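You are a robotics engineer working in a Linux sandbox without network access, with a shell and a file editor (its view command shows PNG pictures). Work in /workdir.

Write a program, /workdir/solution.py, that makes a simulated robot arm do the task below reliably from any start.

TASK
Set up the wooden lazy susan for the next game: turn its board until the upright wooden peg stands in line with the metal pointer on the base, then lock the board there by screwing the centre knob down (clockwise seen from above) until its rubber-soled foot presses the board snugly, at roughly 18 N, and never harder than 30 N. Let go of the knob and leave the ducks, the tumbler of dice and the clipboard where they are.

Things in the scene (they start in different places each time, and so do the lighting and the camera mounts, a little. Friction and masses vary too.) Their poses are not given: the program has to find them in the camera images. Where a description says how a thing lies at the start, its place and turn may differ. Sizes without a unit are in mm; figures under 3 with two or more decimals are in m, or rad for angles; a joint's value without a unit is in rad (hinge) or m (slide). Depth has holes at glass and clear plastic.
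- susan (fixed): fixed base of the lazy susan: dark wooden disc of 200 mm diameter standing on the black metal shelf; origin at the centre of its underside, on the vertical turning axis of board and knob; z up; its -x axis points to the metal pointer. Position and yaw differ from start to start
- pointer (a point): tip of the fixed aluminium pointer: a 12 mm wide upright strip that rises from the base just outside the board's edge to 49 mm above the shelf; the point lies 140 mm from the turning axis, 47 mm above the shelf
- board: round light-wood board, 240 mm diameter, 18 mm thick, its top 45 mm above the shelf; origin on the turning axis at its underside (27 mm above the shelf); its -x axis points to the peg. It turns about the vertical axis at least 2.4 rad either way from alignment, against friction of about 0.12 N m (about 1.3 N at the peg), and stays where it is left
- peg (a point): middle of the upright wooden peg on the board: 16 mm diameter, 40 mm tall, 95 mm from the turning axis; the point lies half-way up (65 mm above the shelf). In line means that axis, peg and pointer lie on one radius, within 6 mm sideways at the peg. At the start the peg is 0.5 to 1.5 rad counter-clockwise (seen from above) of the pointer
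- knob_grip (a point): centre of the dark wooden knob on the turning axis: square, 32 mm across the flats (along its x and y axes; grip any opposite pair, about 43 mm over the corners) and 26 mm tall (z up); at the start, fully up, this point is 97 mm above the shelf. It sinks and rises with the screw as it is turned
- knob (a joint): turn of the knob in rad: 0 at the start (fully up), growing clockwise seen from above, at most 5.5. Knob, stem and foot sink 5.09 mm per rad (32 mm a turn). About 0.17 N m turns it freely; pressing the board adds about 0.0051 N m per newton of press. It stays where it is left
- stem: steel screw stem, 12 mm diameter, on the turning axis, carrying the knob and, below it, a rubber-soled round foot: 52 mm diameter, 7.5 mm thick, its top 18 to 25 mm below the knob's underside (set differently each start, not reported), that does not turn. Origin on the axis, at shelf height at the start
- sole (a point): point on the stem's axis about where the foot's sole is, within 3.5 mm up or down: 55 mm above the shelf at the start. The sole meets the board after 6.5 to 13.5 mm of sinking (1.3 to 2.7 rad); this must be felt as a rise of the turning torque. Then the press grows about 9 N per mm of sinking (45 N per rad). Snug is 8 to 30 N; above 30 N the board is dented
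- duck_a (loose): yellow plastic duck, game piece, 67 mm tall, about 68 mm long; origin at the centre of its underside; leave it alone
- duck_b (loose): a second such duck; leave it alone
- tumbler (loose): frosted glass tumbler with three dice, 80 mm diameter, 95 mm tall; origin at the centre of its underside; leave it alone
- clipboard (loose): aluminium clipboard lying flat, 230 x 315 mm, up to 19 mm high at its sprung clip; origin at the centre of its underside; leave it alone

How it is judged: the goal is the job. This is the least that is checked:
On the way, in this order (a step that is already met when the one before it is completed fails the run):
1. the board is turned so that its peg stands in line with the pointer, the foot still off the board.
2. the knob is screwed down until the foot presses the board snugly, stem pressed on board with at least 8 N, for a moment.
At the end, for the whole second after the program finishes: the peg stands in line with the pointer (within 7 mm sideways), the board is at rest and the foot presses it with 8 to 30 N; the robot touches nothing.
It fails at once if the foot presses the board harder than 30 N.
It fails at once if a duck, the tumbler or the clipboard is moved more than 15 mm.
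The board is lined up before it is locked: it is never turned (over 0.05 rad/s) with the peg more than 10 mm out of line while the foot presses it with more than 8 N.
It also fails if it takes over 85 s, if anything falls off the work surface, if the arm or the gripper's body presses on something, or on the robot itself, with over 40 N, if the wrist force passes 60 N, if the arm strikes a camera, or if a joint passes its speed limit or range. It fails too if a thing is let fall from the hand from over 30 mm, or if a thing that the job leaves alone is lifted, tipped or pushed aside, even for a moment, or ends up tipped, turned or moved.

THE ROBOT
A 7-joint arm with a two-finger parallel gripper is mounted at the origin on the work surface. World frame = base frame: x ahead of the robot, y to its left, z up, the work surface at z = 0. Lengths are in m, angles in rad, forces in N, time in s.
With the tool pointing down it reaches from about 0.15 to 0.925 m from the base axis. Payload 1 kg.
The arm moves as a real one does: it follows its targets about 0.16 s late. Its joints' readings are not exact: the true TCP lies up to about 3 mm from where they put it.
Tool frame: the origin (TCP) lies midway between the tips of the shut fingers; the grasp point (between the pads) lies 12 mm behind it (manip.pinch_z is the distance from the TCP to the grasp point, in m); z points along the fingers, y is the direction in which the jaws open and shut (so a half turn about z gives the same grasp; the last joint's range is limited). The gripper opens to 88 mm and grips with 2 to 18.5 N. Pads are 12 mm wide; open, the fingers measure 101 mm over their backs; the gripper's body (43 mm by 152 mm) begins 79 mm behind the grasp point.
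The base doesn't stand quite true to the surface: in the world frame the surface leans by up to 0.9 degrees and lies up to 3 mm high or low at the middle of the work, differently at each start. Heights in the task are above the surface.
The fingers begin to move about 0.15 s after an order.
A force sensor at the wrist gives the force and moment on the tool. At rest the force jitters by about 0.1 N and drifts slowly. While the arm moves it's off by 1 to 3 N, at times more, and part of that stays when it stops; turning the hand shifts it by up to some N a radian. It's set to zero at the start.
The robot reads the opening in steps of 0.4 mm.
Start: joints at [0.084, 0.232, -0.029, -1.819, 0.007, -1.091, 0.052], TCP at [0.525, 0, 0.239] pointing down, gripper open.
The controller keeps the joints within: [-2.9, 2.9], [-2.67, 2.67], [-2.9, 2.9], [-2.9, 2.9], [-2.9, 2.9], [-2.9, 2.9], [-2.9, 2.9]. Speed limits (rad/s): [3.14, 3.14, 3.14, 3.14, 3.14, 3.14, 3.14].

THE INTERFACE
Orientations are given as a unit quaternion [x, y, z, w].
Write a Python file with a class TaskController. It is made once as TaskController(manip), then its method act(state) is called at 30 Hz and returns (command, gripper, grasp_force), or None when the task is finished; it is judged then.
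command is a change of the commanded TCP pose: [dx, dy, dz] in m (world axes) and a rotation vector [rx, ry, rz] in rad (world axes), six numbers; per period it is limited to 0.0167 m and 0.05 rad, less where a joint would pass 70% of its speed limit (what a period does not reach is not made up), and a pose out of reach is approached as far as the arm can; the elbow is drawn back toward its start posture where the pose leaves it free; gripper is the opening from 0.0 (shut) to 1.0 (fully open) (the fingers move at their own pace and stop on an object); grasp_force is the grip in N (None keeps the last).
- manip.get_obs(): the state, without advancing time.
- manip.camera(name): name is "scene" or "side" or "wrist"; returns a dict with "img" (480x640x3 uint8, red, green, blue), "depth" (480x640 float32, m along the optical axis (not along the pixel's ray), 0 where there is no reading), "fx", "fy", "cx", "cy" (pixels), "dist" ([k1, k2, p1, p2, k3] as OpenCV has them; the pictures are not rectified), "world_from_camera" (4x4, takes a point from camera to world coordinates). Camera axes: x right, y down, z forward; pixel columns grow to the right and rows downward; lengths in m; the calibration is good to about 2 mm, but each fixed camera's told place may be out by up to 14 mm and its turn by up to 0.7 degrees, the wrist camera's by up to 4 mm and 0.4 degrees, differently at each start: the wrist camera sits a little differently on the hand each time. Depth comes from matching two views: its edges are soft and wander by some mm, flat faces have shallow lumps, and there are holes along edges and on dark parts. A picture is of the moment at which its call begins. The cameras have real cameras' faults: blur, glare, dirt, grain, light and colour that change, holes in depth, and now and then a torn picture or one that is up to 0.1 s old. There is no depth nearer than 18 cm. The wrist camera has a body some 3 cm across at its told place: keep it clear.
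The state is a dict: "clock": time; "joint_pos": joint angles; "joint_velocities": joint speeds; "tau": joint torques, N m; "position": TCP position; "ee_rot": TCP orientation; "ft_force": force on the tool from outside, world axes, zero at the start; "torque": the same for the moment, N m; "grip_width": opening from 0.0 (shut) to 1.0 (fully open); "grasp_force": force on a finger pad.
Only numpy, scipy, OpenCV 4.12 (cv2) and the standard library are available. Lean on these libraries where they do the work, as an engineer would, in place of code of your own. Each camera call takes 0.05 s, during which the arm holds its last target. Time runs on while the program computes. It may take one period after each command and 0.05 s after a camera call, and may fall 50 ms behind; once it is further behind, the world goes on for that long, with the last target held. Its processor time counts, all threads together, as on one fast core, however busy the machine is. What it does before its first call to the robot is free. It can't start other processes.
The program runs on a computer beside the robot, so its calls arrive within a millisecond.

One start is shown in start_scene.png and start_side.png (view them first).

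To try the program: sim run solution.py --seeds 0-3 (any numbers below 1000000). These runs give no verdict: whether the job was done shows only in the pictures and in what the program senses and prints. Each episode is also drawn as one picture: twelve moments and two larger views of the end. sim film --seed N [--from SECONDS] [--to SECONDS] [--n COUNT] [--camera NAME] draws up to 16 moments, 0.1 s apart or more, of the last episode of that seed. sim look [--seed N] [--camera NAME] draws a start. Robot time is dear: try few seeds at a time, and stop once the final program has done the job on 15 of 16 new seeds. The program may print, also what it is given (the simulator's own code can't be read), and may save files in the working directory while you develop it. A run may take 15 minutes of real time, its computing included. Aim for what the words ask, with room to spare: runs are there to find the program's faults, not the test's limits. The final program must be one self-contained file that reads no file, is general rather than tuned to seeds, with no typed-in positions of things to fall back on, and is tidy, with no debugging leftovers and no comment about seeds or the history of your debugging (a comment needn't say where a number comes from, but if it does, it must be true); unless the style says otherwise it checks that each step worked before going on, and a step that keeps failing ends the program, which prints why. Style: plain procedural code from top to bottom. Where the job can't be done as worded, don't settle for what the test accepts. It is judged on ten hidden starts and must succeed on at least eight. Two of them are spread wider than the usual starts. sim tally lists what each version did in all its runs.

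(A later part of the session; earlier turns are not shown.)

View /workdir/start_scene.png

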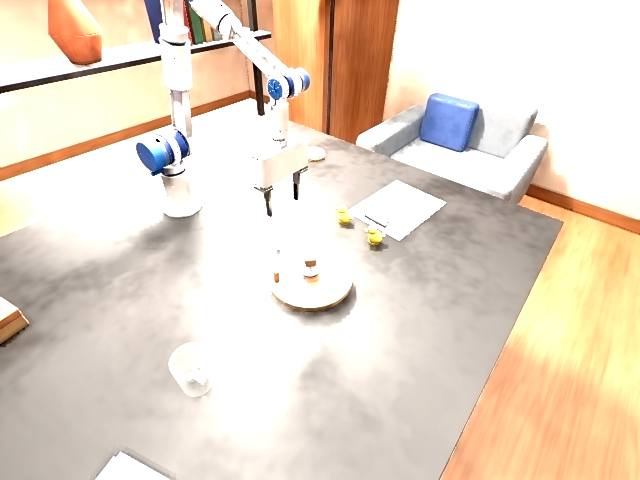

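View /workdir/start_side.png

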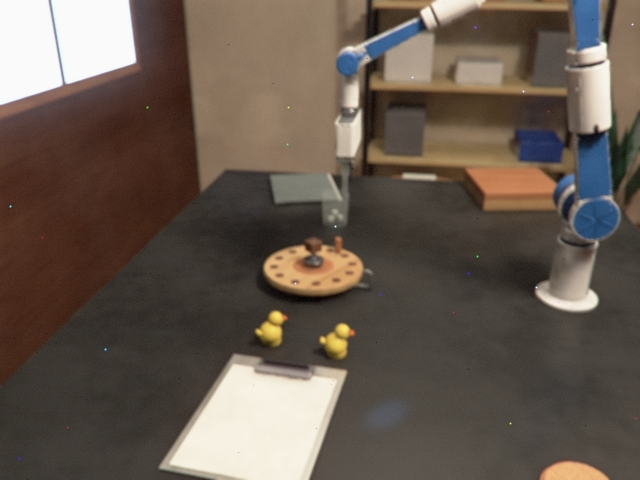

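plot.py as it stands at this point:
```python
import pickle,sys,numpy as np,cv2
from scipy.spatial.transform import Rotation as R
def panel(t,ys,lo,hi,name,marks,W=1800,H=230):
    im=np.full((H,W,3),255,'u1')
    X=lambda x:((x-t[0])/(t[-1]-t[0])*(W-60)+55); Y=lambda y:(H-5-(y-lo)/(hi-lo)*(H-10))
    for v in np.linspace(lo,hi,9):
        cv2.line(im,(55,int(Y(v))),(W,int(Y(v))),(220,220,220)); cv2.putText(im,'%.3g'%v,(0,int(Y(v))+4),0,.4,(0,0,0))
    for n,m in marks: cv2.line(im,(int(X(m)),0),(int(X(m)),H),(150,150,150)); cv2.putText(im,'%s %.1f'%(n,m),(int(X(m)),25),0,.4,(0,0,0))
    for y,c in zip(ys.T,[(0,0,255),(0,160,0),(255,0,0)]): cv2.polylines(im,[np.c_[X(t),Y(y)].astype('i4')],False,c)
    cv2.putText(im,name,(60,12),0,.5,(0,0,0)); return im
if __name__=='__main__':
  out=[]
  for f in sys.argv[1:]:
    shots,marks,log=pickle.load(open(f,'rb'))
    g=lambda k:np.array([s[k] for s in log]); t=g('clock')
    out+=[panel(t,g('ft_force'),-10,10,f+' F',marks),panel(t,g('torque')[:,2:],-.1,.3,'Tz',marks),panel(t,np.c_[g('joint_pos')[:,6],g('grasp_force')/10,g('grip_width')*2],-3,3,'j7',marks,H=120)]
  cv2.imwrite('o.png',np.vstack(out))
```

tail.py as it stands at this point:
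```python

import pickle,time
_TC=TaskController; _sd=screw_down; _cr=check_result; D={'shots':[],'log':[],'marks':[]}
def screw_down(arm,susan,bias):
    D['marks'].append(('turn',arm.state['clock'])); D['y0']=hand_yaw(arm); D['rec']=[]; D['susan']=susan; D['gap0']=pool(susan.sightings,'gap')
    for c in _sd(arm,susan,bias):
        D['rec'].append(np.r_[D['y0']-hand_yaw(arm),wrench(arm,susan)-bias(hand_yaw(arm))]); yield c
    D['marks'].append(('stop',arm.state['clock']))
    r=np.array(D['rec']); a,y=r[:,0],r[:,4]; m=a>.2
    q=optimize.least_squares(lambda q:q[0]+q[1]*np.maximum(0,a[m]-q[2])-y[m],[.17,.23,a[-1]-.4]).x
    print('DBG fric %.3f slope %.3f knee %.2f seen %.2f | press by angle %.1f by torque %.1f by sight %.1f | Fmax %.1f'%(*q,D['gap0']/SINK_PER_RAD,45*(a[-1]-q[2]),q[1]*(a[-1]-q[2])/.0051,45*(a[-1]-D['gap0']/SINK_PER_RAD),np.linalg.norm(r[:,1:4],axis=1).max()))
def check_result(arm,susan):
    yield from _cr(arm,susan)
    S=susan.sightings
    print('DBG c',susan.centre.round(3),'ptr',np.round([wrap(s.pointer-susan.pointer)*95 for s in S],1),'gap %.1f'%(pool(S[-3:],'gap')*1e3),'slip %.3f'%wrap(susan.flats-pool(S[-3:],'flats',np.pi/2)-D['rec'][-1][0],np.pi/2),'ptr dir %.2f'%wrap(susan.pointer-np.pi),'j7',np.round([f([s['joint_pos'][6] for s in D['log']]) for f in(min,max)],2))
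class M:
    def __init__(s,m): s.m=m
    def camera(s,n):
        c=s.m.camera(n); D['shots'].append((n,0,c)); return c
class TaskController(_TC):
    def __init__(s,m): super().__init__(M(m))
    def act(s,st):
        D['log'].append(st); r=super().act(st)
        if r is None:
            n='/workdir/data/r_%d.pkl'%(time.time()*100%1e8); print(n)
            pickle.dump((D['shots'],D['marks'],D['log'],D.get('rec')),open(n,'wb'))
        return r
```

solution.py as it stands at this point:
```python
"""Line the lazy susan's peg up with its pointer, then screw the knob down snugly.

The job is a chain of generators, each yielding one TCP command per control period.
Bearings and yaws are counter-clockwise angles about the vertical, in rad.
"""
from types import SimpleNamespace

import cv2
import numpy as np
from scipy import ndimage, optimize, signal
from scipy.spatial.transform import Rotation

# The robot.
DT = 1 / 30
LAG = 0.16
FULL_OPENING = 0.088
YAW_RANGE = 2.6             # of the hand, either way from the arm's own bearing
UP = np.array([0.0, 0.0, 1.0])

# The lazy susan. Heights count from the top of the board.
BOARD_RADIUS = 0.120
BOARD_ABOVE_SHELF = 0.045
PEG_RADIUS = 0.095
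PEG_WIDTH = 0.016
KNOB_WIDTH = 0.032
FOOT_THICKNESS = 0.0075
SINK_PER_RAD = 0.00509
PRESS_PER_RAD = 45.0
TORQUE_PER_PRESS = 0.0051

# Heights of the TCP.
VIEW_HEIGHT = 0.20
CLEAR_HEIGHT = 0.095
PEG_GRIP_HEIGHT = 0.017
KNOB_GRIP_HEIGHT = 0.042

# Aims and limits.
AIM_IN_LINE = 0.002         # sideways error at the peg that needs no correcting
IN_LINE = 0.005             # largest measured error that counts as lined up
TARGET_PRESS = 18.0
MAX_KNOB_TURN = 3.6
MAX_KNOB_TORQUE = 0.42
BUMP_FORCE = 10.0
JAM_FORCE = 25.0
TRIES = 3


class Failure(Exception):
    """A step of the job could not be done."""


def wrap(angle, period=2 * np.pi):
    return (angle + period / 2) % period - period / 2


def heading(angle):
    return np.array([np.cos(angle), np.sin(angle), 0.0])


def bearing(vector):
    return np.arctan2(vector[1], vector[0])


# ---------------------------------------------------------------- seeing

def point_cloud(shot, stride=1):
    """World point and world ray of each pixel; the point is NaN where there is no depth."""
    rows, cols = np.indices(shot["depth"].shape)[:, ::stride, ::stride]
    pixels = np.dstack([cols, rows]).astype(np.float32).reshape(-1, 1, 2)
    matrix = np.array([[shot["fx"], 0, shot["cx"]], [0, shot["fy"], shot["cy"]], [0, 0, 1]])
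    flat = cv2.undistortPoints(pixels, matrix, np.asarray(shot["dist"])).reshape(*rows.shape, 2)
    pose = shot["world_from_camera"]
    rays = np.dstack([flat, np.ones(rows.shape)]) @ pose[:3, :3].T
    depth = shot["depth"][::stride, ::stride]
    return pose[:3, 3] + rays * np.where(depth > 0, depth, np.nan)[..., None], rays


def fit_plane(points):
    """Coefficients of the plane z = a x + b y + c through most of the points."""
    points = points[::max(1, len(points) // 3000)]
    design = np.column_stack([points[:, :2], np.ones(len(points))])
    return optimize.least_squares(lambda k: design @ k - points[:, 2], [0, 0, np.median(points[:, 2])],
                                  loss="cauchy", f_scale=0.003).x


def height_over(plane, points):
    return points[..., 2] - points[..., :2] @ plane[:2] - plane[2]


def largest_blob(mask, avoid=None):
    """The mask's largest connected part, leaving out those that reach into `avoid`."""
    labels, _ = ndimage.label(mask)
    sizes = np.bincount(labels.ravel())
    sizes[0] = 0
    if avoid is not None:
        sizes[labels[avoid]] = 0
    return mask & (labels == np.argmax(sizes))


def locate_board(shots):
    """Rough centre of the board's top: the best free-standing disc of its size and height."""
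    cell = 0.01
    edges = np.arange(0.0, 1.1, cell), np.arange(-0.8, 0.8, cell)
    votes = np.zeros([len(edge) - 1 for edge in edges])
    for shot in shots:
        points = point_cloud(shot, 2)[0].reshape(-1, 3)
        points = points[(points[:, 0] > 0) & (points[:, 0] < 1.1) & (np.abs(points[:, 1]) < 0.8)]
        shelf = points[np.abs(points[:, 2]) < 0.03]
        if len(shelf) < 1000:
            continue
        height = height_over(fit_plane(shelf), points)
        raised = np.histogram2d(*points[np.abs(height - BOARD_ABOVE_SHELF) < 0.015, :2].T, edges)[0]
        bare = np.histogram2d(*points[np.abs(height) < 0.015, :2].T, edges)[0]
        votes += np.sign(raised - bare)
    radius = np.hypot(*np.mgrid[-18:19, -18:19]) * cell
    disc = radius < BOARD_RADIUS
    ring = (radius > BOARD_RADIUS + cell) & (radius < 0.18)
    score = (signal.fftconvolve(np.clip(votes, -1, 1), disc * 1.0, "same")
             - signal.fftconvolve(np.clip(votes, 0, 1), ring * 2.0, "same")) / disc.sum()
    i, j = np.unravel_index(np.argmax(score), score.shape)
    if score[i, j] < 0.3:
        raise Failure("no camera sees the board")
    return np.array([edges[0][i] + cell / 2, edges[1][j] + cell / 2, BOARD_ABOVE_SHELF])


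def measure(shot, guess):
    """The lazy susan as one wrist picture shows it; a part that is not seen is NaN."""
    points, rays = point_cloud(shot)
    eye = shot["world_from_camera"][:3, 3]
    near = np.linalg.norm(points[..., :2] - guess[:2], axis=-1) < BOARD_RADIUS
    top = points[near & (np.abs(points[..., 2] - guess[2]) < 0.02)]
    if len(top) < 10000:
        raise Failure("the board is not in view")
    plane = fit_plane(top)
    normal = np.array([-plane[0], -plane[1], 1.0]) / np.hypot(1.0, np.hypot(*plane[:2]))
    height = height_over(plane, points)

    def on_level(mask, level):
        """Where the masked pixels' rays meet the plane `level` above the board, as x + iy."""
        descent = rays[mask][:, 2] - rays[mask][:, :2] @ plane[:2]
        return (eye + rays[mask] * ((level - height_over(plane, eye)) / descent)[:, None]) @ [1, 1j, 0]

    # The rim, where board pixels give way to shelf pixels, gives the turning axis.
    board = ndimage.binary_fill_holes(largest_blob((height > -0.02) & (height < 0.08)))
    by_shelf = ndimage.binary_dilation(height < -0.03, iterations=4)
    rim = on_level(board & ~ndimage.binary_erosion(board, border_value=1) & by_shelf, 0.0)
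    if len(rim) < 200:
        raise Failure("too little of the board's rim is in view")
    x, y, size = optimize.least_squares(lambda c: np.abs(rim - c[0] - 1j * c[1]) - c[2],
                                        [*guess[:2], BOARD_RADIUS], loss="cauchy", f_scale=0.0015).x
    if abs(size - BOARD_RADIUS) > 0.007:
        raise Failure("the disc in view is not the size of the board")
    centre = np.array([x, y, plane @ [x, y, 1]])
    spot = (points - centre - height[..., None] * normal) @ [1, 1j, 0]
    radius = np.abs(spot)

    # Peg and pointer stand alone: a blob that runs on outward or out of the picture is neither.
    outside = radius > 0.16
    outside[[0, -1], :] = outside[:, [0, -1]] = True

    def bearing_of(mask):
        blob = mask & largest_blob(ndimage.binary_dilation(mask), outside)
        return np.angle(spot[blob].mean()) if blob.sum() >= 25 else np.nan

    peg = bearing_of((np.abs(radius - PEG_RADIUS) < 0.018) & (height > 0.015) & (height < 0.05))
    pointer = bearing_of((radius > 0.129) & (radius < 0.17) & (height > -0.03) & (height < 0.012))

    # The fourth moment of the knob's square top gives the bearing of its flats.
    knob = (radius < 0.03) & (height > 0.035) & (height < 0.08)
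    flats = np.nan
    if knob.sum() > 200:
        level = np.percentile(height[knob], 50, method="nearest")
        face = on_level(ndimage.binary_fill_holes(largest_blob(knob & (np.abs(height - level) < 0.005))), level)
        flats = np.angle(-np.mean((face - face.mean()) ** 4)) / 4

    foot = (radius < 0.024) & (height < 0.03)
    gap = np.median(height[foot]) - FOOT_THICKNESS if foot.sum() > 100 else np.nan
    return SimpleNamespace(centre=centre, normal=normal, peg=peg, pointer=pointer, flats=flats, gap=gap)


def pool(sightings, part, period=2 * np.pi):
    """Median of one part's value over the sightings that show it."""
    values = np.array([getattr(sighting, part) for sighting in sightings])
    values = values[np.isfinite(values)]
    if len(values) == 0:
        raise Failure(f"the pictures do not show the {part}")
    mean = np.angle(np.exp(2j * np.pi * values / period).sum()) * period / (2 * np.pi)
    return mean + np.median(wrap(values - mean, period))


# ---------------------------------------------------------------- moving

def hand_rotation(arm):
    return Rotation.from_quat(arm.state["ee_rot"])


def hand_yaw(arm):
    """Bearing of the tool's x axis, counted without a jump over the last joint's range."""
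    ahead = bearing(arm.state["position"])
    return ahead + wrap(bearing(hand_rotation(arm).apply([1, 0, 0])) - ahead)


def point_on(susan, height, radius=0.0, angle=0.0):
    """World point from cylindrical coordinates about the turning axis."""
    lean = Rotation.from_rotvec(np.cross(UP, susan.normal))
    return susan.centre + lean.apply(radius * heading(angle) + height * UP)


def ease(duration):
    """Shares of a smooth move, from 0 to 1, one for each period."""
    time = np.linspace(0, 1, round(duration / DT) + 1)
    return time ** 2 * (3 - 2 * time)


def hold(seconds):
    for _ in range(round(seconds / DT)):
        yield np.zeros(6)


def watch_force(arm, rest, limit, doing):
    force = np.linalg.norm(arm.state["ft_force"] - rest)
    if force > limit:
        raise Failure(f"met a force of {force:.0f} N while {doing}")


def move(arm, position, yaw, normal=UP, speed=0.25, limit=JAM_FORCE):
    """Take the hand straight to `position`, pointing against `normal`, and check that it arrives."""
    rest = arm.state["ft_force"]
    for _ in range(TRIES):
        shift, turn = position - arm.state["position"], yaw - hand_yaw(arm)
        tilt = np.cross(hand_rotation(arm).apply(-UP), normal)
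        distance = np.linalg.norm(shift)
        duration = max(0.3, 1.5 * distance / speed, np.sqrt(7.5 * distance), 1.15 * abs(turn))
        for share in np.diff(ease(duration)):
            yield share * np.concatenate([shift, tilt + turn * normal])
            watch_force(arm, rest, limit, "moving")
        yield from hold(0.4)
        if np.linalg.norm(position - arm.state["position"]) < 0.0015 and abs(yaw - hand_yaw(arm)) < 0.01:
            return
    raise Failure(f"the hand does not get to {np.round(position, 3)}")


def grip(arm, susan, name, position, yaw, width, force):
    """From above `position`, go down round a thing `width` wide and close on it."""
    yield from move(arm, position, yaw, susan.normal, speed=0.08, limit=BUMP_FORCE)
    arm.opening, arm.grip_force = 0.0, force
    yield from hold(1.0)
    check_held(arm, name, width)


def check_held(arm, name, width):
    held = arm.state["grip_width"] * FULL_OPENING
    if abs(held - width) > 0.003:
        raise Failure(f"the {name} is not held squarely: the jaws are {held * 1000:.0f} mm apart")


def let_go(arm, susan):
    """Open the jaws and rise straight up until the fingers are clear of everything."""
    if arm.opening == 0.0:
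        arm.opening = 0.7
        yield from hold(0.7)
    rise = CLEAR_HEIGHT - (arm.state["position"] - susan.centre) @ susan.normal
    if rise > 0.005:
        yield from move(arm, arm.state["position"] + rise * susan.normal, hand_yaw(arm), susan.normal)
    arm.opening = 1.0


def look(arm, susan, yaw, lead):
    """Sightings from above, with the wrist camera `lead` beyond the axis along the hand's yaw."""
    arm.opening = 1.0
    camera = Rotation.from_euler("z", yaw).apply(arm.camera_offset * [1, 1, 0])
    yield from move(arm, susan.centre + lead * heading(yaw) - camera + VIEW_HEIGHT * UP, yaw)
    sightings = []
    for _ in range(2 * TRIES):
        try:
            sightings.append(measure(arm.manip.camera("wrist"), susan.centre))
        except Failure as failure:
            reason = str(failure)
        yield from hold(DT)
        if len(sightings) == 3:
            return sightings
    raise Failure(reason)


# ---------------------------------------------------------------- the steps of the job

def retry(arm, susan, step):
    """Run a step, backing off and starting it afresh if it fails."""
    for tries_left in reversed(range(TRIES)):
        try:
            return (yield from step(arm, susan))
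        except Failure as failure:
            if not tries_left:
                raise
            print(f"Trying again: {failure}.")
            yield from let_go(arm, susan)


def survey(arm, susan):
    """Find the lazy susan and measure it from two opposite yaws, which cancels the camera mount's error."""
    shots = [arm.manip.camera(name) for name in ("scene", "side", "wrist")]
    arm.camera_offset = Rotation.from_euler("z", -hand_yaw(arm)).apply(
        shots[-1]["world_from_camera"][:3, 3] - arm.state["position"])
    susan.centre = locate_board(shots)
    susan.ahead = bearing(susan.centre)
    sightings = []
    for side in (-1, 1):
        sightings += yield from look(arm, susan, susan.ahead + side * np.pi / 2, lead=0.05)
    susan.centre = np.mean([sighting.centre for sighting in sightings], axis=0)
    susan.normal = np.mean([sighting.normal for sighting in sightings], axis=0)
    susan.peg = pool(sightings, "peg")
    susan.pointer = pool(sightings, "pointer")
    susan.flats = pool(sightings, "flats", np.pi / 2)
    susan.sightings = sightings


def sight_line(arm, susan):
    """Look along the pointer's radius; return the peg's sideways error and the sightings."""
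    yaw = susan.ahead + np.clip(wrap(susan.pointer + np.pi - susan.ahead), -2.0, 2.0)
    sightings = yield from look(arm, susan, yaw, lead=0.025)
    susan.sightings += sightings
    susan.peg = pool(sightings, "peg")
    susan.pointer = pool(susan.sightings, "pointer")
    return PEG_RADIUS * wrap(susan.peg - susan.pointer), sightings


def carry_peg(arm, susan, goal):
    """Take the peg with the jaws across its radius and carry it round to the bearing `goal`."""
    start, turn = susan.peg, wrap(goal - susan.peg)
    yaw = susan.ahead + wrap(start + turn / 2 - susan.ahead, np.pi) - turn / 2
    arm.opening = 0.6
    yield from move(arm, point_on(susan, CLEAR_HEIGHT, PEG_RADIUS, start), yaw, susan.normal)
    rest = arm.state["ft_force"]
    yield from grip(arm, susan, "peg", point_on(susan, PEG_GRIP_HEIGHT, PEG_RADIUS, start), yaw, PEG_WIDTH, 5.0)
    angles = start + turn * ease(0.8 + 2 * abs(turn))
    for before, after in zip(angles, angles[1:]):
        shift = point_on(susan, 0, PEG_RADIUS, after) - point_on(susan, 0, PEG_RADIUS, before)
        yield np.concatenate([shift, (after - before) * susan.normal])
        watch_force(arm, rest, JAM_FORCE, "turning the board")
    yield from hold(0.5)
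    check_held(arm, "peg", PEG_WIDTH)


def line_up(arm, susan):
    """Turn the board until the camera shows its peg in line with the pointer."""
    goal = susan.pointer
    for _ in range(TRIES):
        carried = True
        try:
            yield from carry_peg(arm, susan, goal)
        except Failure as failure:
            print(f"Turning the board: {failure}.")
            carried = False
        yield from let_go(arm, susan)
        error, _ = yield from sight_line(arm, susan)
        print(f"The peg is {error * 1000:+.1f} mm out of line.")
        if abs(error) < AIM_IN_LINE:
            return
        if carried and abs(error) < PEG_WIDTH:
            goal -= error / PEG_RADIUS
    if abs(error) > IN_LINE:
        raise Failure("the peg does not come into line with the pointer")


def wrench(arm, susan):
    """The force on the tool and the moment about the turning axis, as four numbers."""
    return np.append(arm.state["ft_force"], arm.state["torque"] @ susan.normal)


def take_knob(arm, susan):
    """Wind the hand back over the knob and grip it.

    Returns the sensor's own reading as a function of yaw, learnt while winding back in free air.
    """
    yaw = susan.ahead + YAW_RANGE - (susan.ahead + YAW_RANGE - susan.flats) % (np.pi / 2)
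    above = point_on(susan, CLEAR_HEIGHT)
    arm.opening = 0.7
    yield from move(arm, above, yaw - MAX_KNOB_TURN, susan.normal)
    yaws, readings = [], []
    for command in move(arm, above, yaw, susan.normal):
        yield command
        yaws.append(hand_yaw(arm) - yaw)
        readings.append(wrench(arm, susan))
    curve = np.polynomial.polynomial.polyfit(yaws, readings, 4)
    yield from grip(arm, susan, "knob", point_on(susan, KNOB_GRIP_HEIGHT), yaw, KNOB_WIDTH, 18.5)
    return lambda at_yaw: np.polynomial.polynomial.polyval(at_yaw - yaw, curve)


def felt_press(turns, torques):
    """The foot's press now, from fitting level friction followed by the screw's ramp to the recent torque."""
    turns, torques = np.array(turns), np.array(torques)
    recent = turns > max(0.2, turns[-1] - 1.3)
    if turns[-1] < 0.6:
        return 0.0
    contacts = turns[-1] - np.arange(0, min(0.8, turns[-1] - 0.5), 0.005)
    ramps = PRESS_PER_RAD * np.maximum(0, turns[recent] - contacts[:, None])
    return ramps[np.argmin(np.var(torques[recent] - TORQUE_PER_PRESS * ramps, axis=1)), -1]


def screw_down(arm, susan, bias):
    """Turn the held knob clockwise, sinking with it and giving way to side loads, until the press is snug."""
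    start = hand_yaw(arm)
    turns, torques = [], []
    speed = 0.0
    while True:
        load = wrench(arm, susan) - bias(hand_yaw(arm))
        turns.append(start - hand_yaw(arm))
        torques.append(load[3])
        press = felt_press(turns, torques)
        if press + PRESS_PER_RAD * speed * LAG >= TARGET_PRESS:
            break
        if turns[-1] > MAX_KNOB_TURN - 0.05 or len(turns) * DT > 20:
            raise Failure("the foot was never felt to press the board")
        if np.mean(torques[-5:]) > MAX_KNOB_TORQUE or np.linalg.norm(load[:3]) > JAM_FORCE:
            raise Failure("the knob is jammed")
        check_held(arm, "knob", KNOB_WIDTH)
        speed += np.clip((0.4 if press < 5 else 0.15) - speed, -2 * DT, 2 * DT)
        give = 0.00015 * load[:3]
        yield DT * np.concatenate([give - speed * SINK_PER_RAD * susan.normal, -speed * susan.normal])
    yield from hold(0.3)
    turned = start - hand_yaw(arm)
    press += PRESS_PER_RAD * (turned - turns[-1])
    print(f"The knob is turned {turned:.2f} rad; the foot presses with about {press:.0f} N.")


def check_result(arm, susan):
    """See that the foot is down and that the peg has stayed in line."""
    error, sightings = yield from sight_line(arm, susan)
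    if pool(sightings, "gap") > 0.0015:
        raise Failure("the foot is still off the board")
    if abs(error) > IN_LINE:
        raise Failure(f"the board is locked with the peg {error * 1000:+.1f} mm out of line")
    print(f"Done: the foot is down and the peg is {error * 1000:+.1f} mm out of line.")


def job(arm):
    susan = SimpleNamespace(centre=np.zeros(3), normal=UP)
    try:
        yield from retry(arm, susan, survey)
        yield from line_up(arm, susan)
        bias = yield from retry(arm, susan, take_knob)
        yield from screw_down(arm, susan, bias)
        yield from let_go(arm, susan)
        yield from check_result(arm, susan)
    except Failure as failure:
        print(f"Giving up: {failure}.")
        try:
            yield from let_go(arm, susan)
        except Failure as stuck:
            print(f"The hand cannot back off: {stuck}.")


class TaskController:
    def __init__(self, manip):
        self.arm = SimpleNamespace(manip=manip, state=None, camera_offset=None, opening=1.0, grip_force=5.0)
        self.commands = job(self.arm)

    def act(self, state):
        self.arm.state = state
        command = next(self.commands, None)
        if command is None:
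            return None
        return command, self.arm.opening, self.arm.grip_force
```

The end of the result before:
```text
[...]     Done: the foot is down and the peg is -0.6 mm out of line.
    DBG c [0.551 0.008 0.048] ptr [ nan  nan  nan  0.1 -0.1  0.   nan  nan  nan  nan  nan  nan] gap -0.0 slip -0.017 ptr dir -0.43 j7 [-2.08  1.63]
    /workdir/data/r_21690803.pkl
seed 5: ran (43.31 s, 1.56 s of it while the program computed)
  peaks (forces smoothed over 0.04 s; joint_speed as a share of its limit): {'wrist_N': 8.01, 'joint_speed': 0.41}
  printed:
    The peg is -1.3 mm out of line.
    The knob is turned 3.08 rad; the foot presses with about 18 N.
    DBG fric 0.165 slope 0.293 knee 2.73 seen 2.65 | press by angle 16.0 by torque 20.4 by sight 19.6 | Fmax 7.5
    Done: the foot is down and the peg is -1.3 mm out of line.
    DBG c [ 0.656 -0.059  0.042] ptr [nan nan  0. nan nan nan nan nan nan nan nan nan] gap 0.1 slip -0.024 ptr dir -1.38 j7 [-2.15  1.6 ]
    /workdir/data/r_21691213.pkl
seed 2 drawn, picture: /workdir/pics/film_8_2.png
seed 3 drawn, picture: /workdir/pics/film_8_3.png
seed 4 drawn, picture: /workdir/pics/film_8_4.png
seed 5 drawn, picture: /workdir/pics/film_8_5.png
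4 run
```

```bash
cd /workdir; cat > a2.py <<'E'
import pickle,glob,sys,numpy as np,cv2
from solution import *
from plot import panel
out=[];crops=[]
for f in sys.argv[1:]:
    shots,marks,log,rec=pickle.load(open(f,'rb')); r=np.array(rec)
    out.append(np.hstack([panel(r[:,0],r[:,4:],.1,.3,f,[],W=1100,H=180),panel(r[:,0],r[:,1:4],-8,8,f,[],W=700,H=180)]))
    c=locate_board([s for n,_,s in shots[:3]]); row=[]
    for i in (3,6,9,-1):
        s=shots[i][2]; m=measure(s,c)
        P,_=point_cloud(s); h=(P-m.centre)@m.normal
        z=cv2.applyColorMap(np.clip(np.nan_to_num((h+.05)/.12*255),0,255).astype('u1'),cv2.COLORMAP_TURBO); z[np.isnan(h)]=0
        row.append((s['img'][...,::-1] if i==-1 else z)[:350,90:540])
    crops.append(np.hstack(row))
cv2.imwrite('o.png',np.vstack(out+crops))
E
python3 a2.py data/*.pkl
```

View /workdir/o.png

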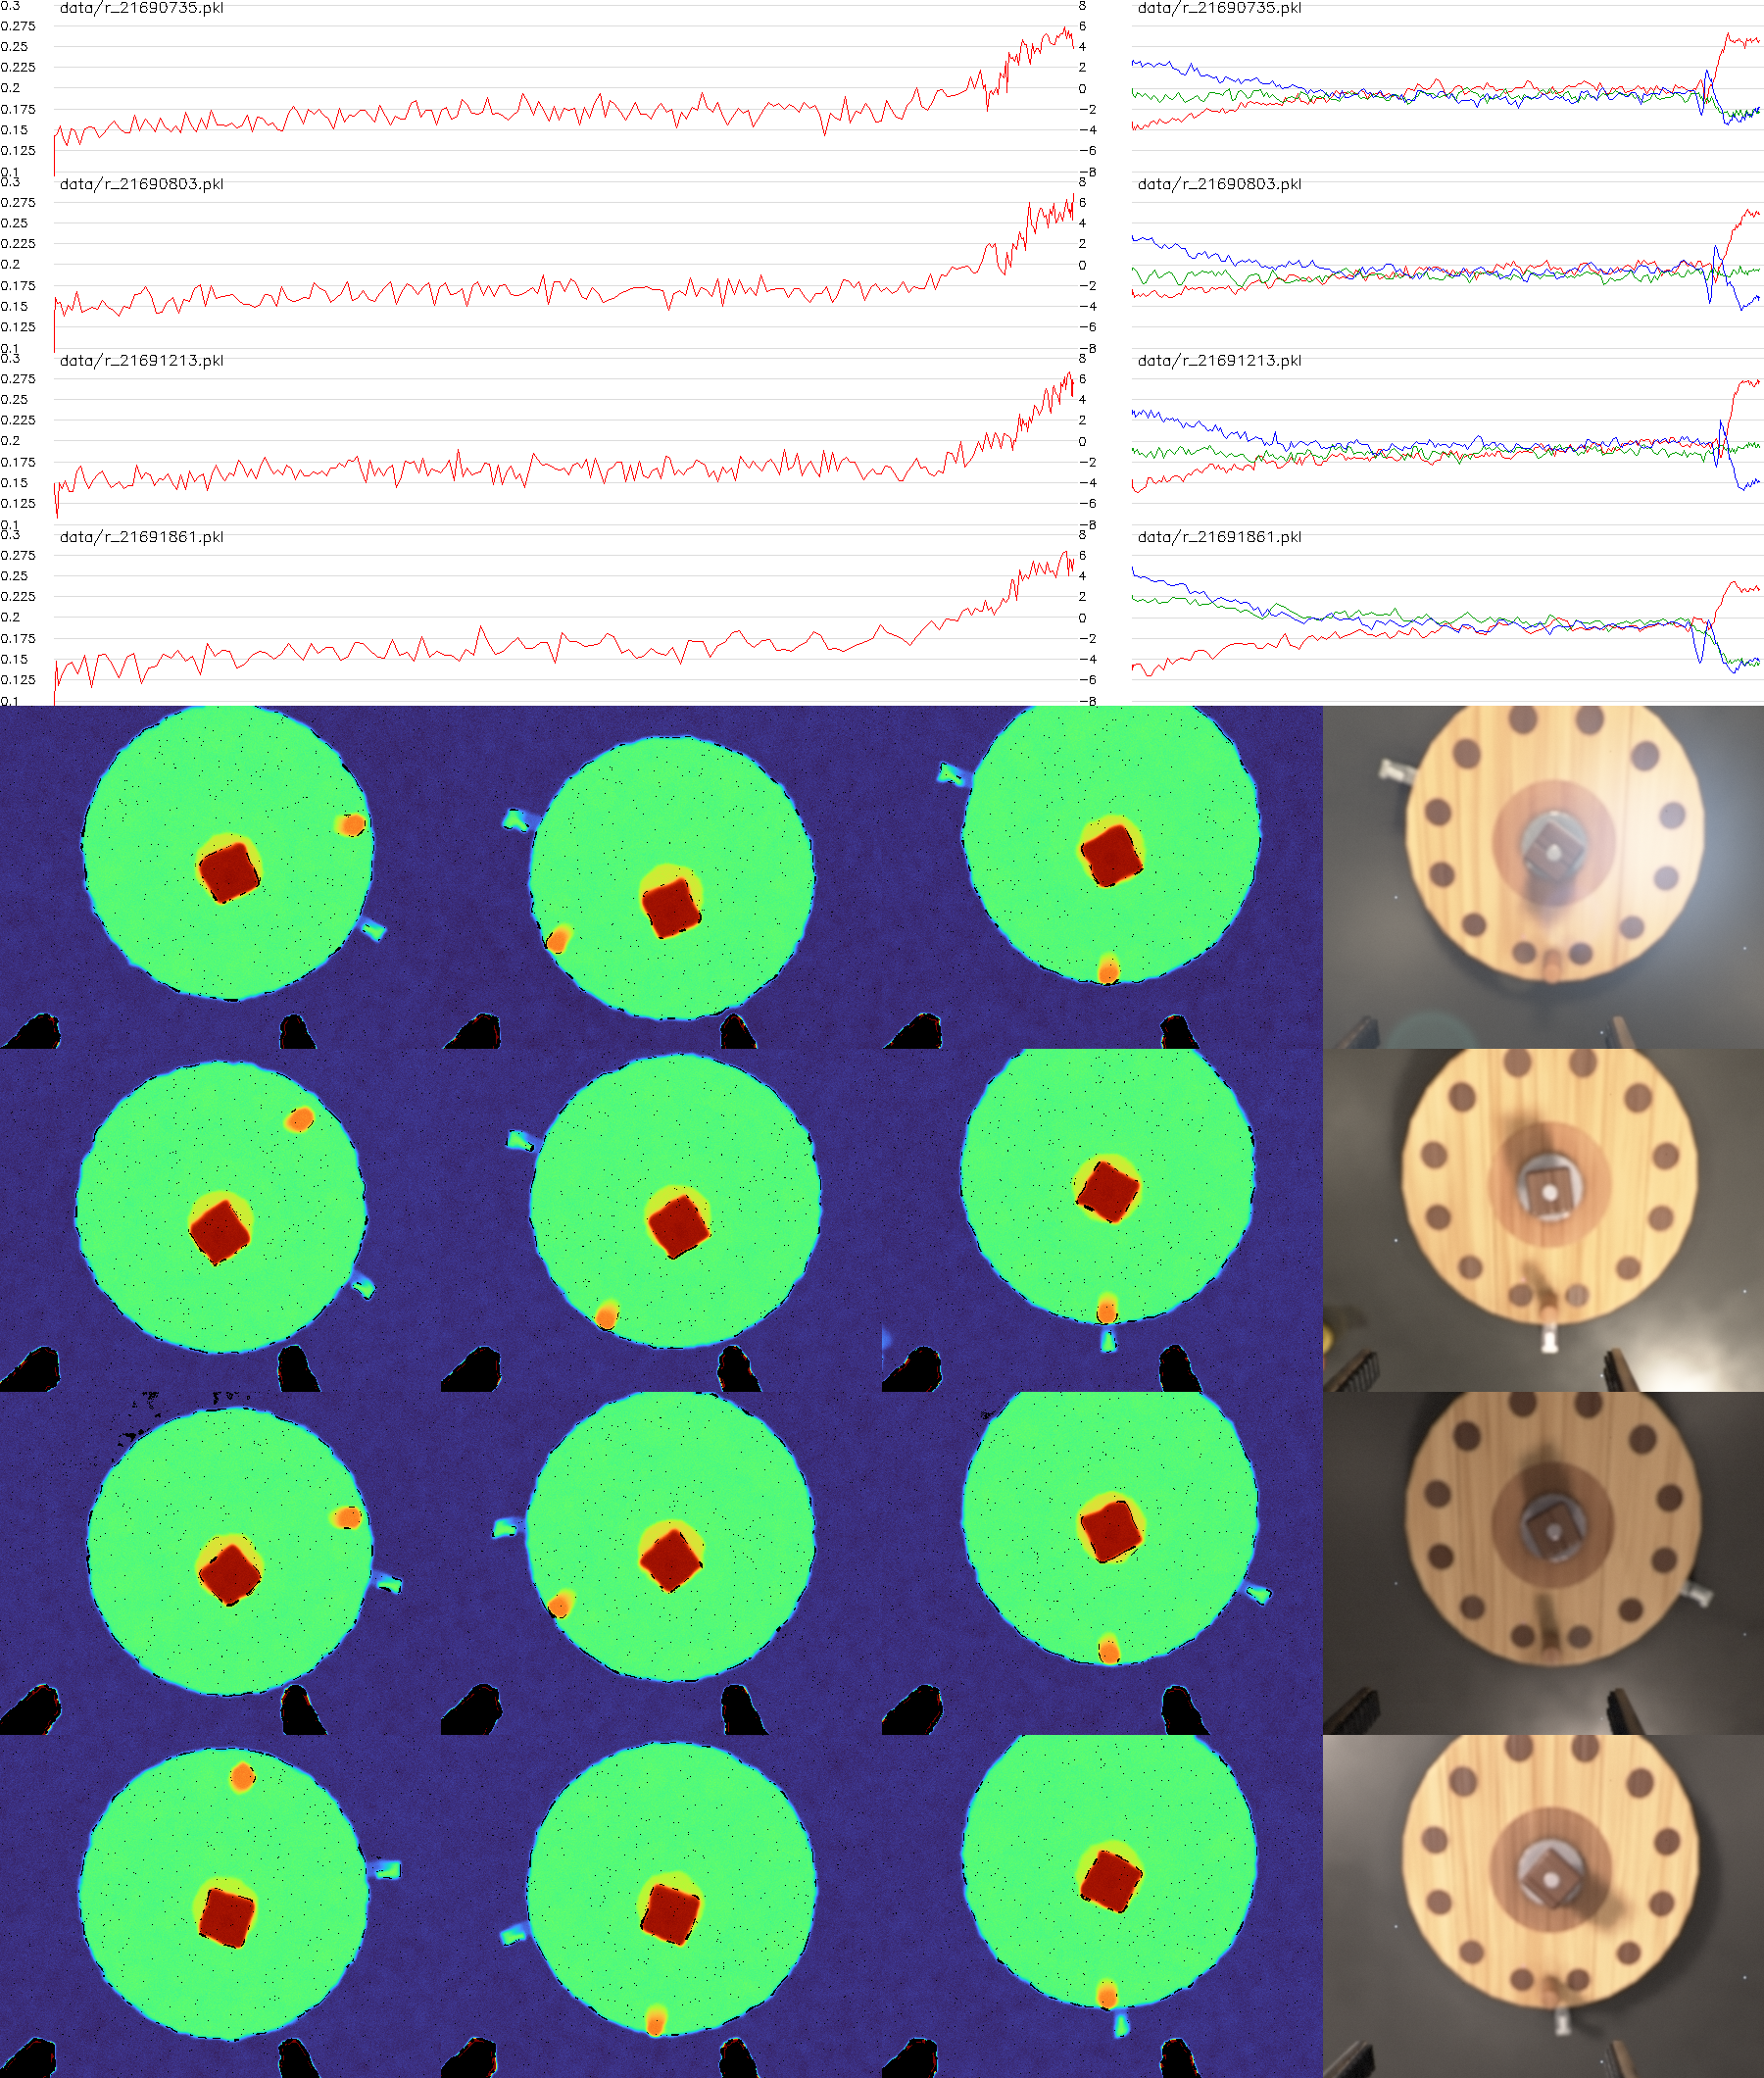

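```bash
cd /workdir; python3 - <<'E'
s=open('solution.py').read()
def rep(a,b):
    global s
    assert s.count(a)==1,a
    s=s.replace(a,b)
a=s.index("    # Peg and pointer stand alone"); b=s.index("    # The fourth moment")
s=s[:a]+'''    # Peg and pointer are solid blobs that stand alone. Thin streaks come from depth edges,
    # and a blob that runs on outward or out of the picture is something else.
    border = np.pad(np.zeros(np.subtract(radius.shape, 10), bool), 5, constant_values=True)

    def bearing_of(mask):
        solid = ndimage.binary_opening(ndimage.binary_closing(mask), iterations=2)
        blob = mask & largest_blob(solid, avoid=border | (mask & (radius > 0.175)))
        return np.angle(spot[blob].mean()) if blob.sum() >= 40 else np.nan

    peg = bearing_of((np.abs(radius - PEG_RADIUS) < 0.018) & (height > 0.015) & (height < 0.05))
    pointer = bearing_of((radius > 0.129) & (radius < 0.19) & (height > -0.03) & (height < 0.012))

'''+s[b:]
a=s.index("def pool("); b=s.index("# ---------------------------------------------------------------- moving")
s=s[:a]+'''def pool(sightings, part, tolerance, period=2 * np.pi):
    """Mean of the values of one part on which most of the sightings that show it agree."""
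    values = np.array([getattr(sighting, part) for sighting in sightings])
    values = values[np.isfinite(values)]
    apart = wrap(values - values[:, None], period)
    support = np.sum(np.abs(apart) < tolerance, axis=1)
    if support.max(initial=0) < max(2, 0.6 * len(values)):
        raise Failure(f"the pictures do not agree on the {part}")
    best = np.argmax(support)
    return values[best] + apart[best][np.abs(apart[best]) < tolerance].mean()


'''+s[b:]
rep('''    susan.peg = pool(sightings, "peg")
    susan.pointer = pool(sightings, "pointer")
    susan.flats = pool(sightings, "flats", np.pi / 2)
''','''    susan.peg = pool(sightings, "peg", SAME_BEARING)
    susan.pointer = pool(sightings, "pointer", SAME_BEARING)
    susan.flats = pool(sightings, "flats", 0.15, period=np.pi / 2)
''')
rep('''    susan.peg = pool(sightings, "peg")
    susan.pointer = pool(susan.sightings, "pointer")
''','''    susan.peg = pool(sightings, "peg", SAME_BEARING)
    susan.pointer = pool(susan.sightings, "pointer", SAME_BEARING)
''')
rep('pool(sightings, "gap") >','pool(sightings, "gap", 0.002) >')
rep('TARGET_PRESS = 18.0\n','SAME_BEARING = 0.04         # sightings this close count as agreeing\nTARGET_PRESS = 18.0\nKNOB_SPEED = 0.35\n')
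rep("    speed = 0.0\n","")
rep("        torques.append(load[3])\n","        # The screw turns the hand's own push along the axis into torque.\n        torques.append(load[3] + SINK_PER_RAD * load[:3] @ susan.normal)\n")
rep("PRESS_PER_RAD * speed * LAG","PRESS_PER_RAD * KNOB_SPEED * LAG")
rep("        speed += np.clip((0.4 if press < 5 else 0.15) - speed, -2 * DT, 2 * DT)\n","")
rep("give - speed * SINK_PER_RAD * susan.normal, -speed * susan.normal","give - KNOB_SPEED * SINK_PER_RAD * susan.normal, -KNOB_SPEED * susan.normal")
rep("        yield from line_up(arm, susan)\n","        yield from line_up(arm, susan)\n")
rep("        error, _ = yield from sight_line(arm, susan)","        error, _ = yield from retry(arm, susan, sight_line)")
rep("    error, sightings = yield from sight_line(arm, susan)","    error, sightings = yield from retry(arm, susan, sight_line)")
open('solution.py','w').write(s)
t=open('tail.py').read()
t=t.replace("'gap')","'gap',.002)").replace("'flats',np.pi/2","'flats',.15,np.pi/2").replace("a,y=r[:,0],r[:,4]","a,y=r[:,0],r[:,4]+.00509*r[:,3]")
open('tail.py','w').write(t)
E
cat > a3.py <<'E'
import pickle,glob,sys,numpy as np,cv2
from solution import *
np.set_printoptions(linewidth=200,suppress=True)
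for f in sys.argv[1:]:
    d=pickle.load(open(f,'rb')); shots=d[0]
    c=locate_board([s for n,_,s in shots[:3]]); S=[]
    for _,_,s in shots[3:]:
        try: S.append(measure(s,c))
        except Failure as e: print(e)
    p=pool(S,'pointer',.04)
    print(f,'ptr',np.round([wrap(s.pointer-p)*95 for s in S],1),'\n    peg',np.round([wrap(s.peg-p)*95 for s in S],1),'\n    flats',np.round([s.flats for s in S],2))
    if len(d)>3:
        r=np.array(d[3]); a=r[:,0]; m=a>.1
        q=optimize.least_squares(lambda q:q[0]+q[1]*np.maximum(0,a[m]-q[2])-q[3]*r[m,3]-r[m,4],[.17,.23,a[-1]-.4,0]); print('    ',q.x,np.std(q.fun))
E
python3 a3.py data/*.pkl r1_*.pkl
```

```text
data/r_21690735.pkl ptr [ 0.4 -0.1  0.5  0.2 -0.1 -0.1  0.1 -0.2 -0.  -0.2 -0.2 -0.4] 
    peg [ 73.8  73.6  73.9  73.4  73.3  73.3 186.4 186.7 187.  187.  186.8 187. ] 
    flats [ 0.44  0.45  0.43  0.44  0.43  0.45  0.46  0.45  0.44 -0.67 -0.71 -0.69]
     [0.16573905 0.17661261 2.20749148 0.00707805] 0.009483334899125695
data/r_21690803.pkl ptr [-0.1 -0.3 -0.3  0.  -0.1 -0.2  0.1 -0.   0.2  0.4  0.5 -0.1] 
    peg [130.2 130.2 130.7 130.2 130.7 130.   -0.6  -0.6  -0.4  -0.6  -0.5  -0.6] 
    flats [ 0.65  0.66  0.66  0.58  0.59  0.61  0.59  0.62  0.64 -0.28 -0.28 -0.28]
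     [0.16349174 0.20327979 2.08419556 0.00653328] 0.009520802925034913
data/r_21691213.pkl ptr [ 0.1  0.2 -0.2  0.3 -0.3  0.2  0.  -0.3 -0.1  0.3  0.1 -0.2] 
    peg [  52.2   52.2   52.    51.7   51.5   51.2 -110.7 -110.7 -110.8 -110.9 -110.7 -110.8] 
    flats [0.62 0.61 0.59 0.59 0.6  0.61 0.65 0.63 0.66 0.68 0.7  0.69]
     [0.16423159 0.20647626 2.67688261 0.00445264] 0.00979102063243678
data/r_21691861.pkl ptr [-0.1  0.1  0.2 -0.1  0.1  0.3 -0.  -0.1 -0.  -0.3  0.4 -0.2  0.  -0.1 -0.1] 
    peg [117.6 117.5 117.6 117.  117.5 117.1  -9.9 -10.   -9.9  -8.6  -8.1  -8.4  -8.5  -8.7  -8.8] 
    flats [-0.48 -0.53 -0.52 -0.5  -0.51 -0.49 -0.49 -0.51 -0.47 -0.49 -0.5  -0.47 -0.75 -0.73  0.78]
     [0.16057568 0.225176   1.48418755 0.00576085] 0.009528722396069953
the board is not in view
r1_2166507.pkl ptr [ 0.4  0.5  0.2  0.4  0.5 -1.6 -1.6  nan  0.5  0.6] 
    peg [ 99.8  99.7 100.1 100.2 100.5  -1.3  -1.6  -3.5  -1.6  -1.4] 
    flats [ 0.29  0.29  0.3   0.29   nan  0.33  0.32   nan -0.02 -0.04]
the board is not in view
r1_2166537.pkl ptr [-0.2 -0.2 -0.  -0.1  0.3 -0.3  0.2  nan  0.3 -0. ] 
    peg [99.3 99.5 98.8 98.9 99.7 -1.  -0.9  nan -1.  -1.1] 
    flats [-0.12 -0.11 -0.15 -0.12   nan -0.08 -0.1    nan -0.24 -0.25]
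```

```bash
cd /workdir; rm data/*; cat solution.py tail.py > dbg.py; sim run dbg.py --seeds 2-3; sim run dbg.py --seeds 6-7; python3 a2.py data/*.pkl
```

View /workdir/o.png

```text
seed 2: ran (49.82 s, 1.58 s of it while the program computed)
  peaks (forces smoothed over 0.04 s; joint_speed as a share of its limit): {'wrist_N': 8.37, 'joint_speed': 0.41}
  printed:
    The peg is -2.4 mm out of line.
    The peg is -0.4 mm out of line.
    The knob is turned 2.69 rad; the foot presses with about 18 N.
    DBG fric 0.164 slope 0.173 knee 2.22 seen 2.21 | press by angle 21.4 by torque 16.1 by sight 21.6 | Fmax 4.9
    Done: the foot is down and the peg is -0.6 mm out of line.
    DBG c [ 0.646 -0.006  0.044] ptr [ 0.3  0.5  0.1  0.3  0.3 -0.3  0.1 -0.6 -0.3 -0.1 -0.1  0.4 -0.7  0.1
     -0. ] gap -0.3 slip 0.012 ptr dir -0.42 j7 [-1.91  1.61]
    /workdir/data/r_21704245.pkl
seed 3: ran (50.88 s, 1.62 s of it while the program computed)
  peaks (forces smoothed over 0.04 s; joint_speed as a share of its limit): {'wrist_N': 10.82, 'joint_speed': 0.41}
  printed:
    The peg is -2.8 mm out of line.
    The peg is +0.1 mm out of line.
    The knob is turned 1.94 rad; the foot presses with about 18 N.
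    DBG fric 0.159 slope 0.206 knee 1.52 seen 1.45 | press by angle 18.8 by torque 17.0 by sight 21.7 | Fmax 7.3
    Done: the foot is down and the peg is -0.1 mm out of line.
    DBG c [ 0.597 -0.084  0.047] ptr [-0.1  0.1 -0.   0.7  0.2  0.3 -0.  -0.2 -0.2 -0.2  0.   0.  -0.5  0.
     -0. ] gap -0.3 slip -0.033 ptr dir 0.07 j7 [-1.55  2.31]
    /workdir/data/r_21704329.pkl
seed 2 drawn, picture: /workdir/pics/film_10_2.png
seed 3 drawn, picture: /workdir/pics/film_10_3.png
2 run
seed 6: ran (39.97 s, 1.28 s of it while the program computed)
  peaks (forces smoothed over 0.04 s; joint_speed as a share of its limit): {'wrist_N': 8.15, 'joint_speed': 0.42}
  printed:
    The peg is -0.7 mm out of line.
    The knob is turned 1.93 rad; the foot presses with about 18 N.
    DBG fric 0.165 slope 0.163 knee 1.47 seen 1.47 | press by angle 21.1 by torque 14.9 by sight 20.7 | Fmax 7.1
    Done: the foot is down and the peg is -0.8 mm out of line.
    DBG c [ 0.574 -0.022  0.052] ptr [ 0.4 -0.   0.4  0.3 -0.3  0.2 -0.  -0.  -0.1 -0.5 -0.3 -0.1] gap -0.0 slip 0.026 ptr dir -0.13 j7 [-1.53  2.31]
    /workdir/data/r_21710168.pkl
seed 7: ran (40.34 s, 1.02 s of it while the program computed)
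  peaks (forces smoothed over 0.04 s; joint_speed as a share of its limit): {'wrist_N': 8.22, 'joint_speed': 0.45}
  printed:
    The peg is -1.1 mm out of line.
    The knob is turned 2.42 rad; the foot presses with about 18 N.
    DBG fric 0.164 slope 0.198 knee 1.99 seen 1.98 | press by angle 19.4 by torque 16.7 by sight 19.9 | Fmax 5.8
    Done: the foot is down and the peg is -1.2 mm out of line.
    DBG c [0.595 0.078 0.047] ptr [-0.6 -0.6 -0.4  0.1  0.1 -0.3  0.6  0.1  0.2  0.4  0.3  0.2] gap 0.2 slip 0.011 ptr dir -0.28 j7 [-1.57  1.85]
    /workdir/data/r_21710369.pkl
seed 6 drawn, picture: /workdir/pics/film_12_6.png
seed 7 drawn, picture: /workdir/pics/film_12_7.png
2 run
```

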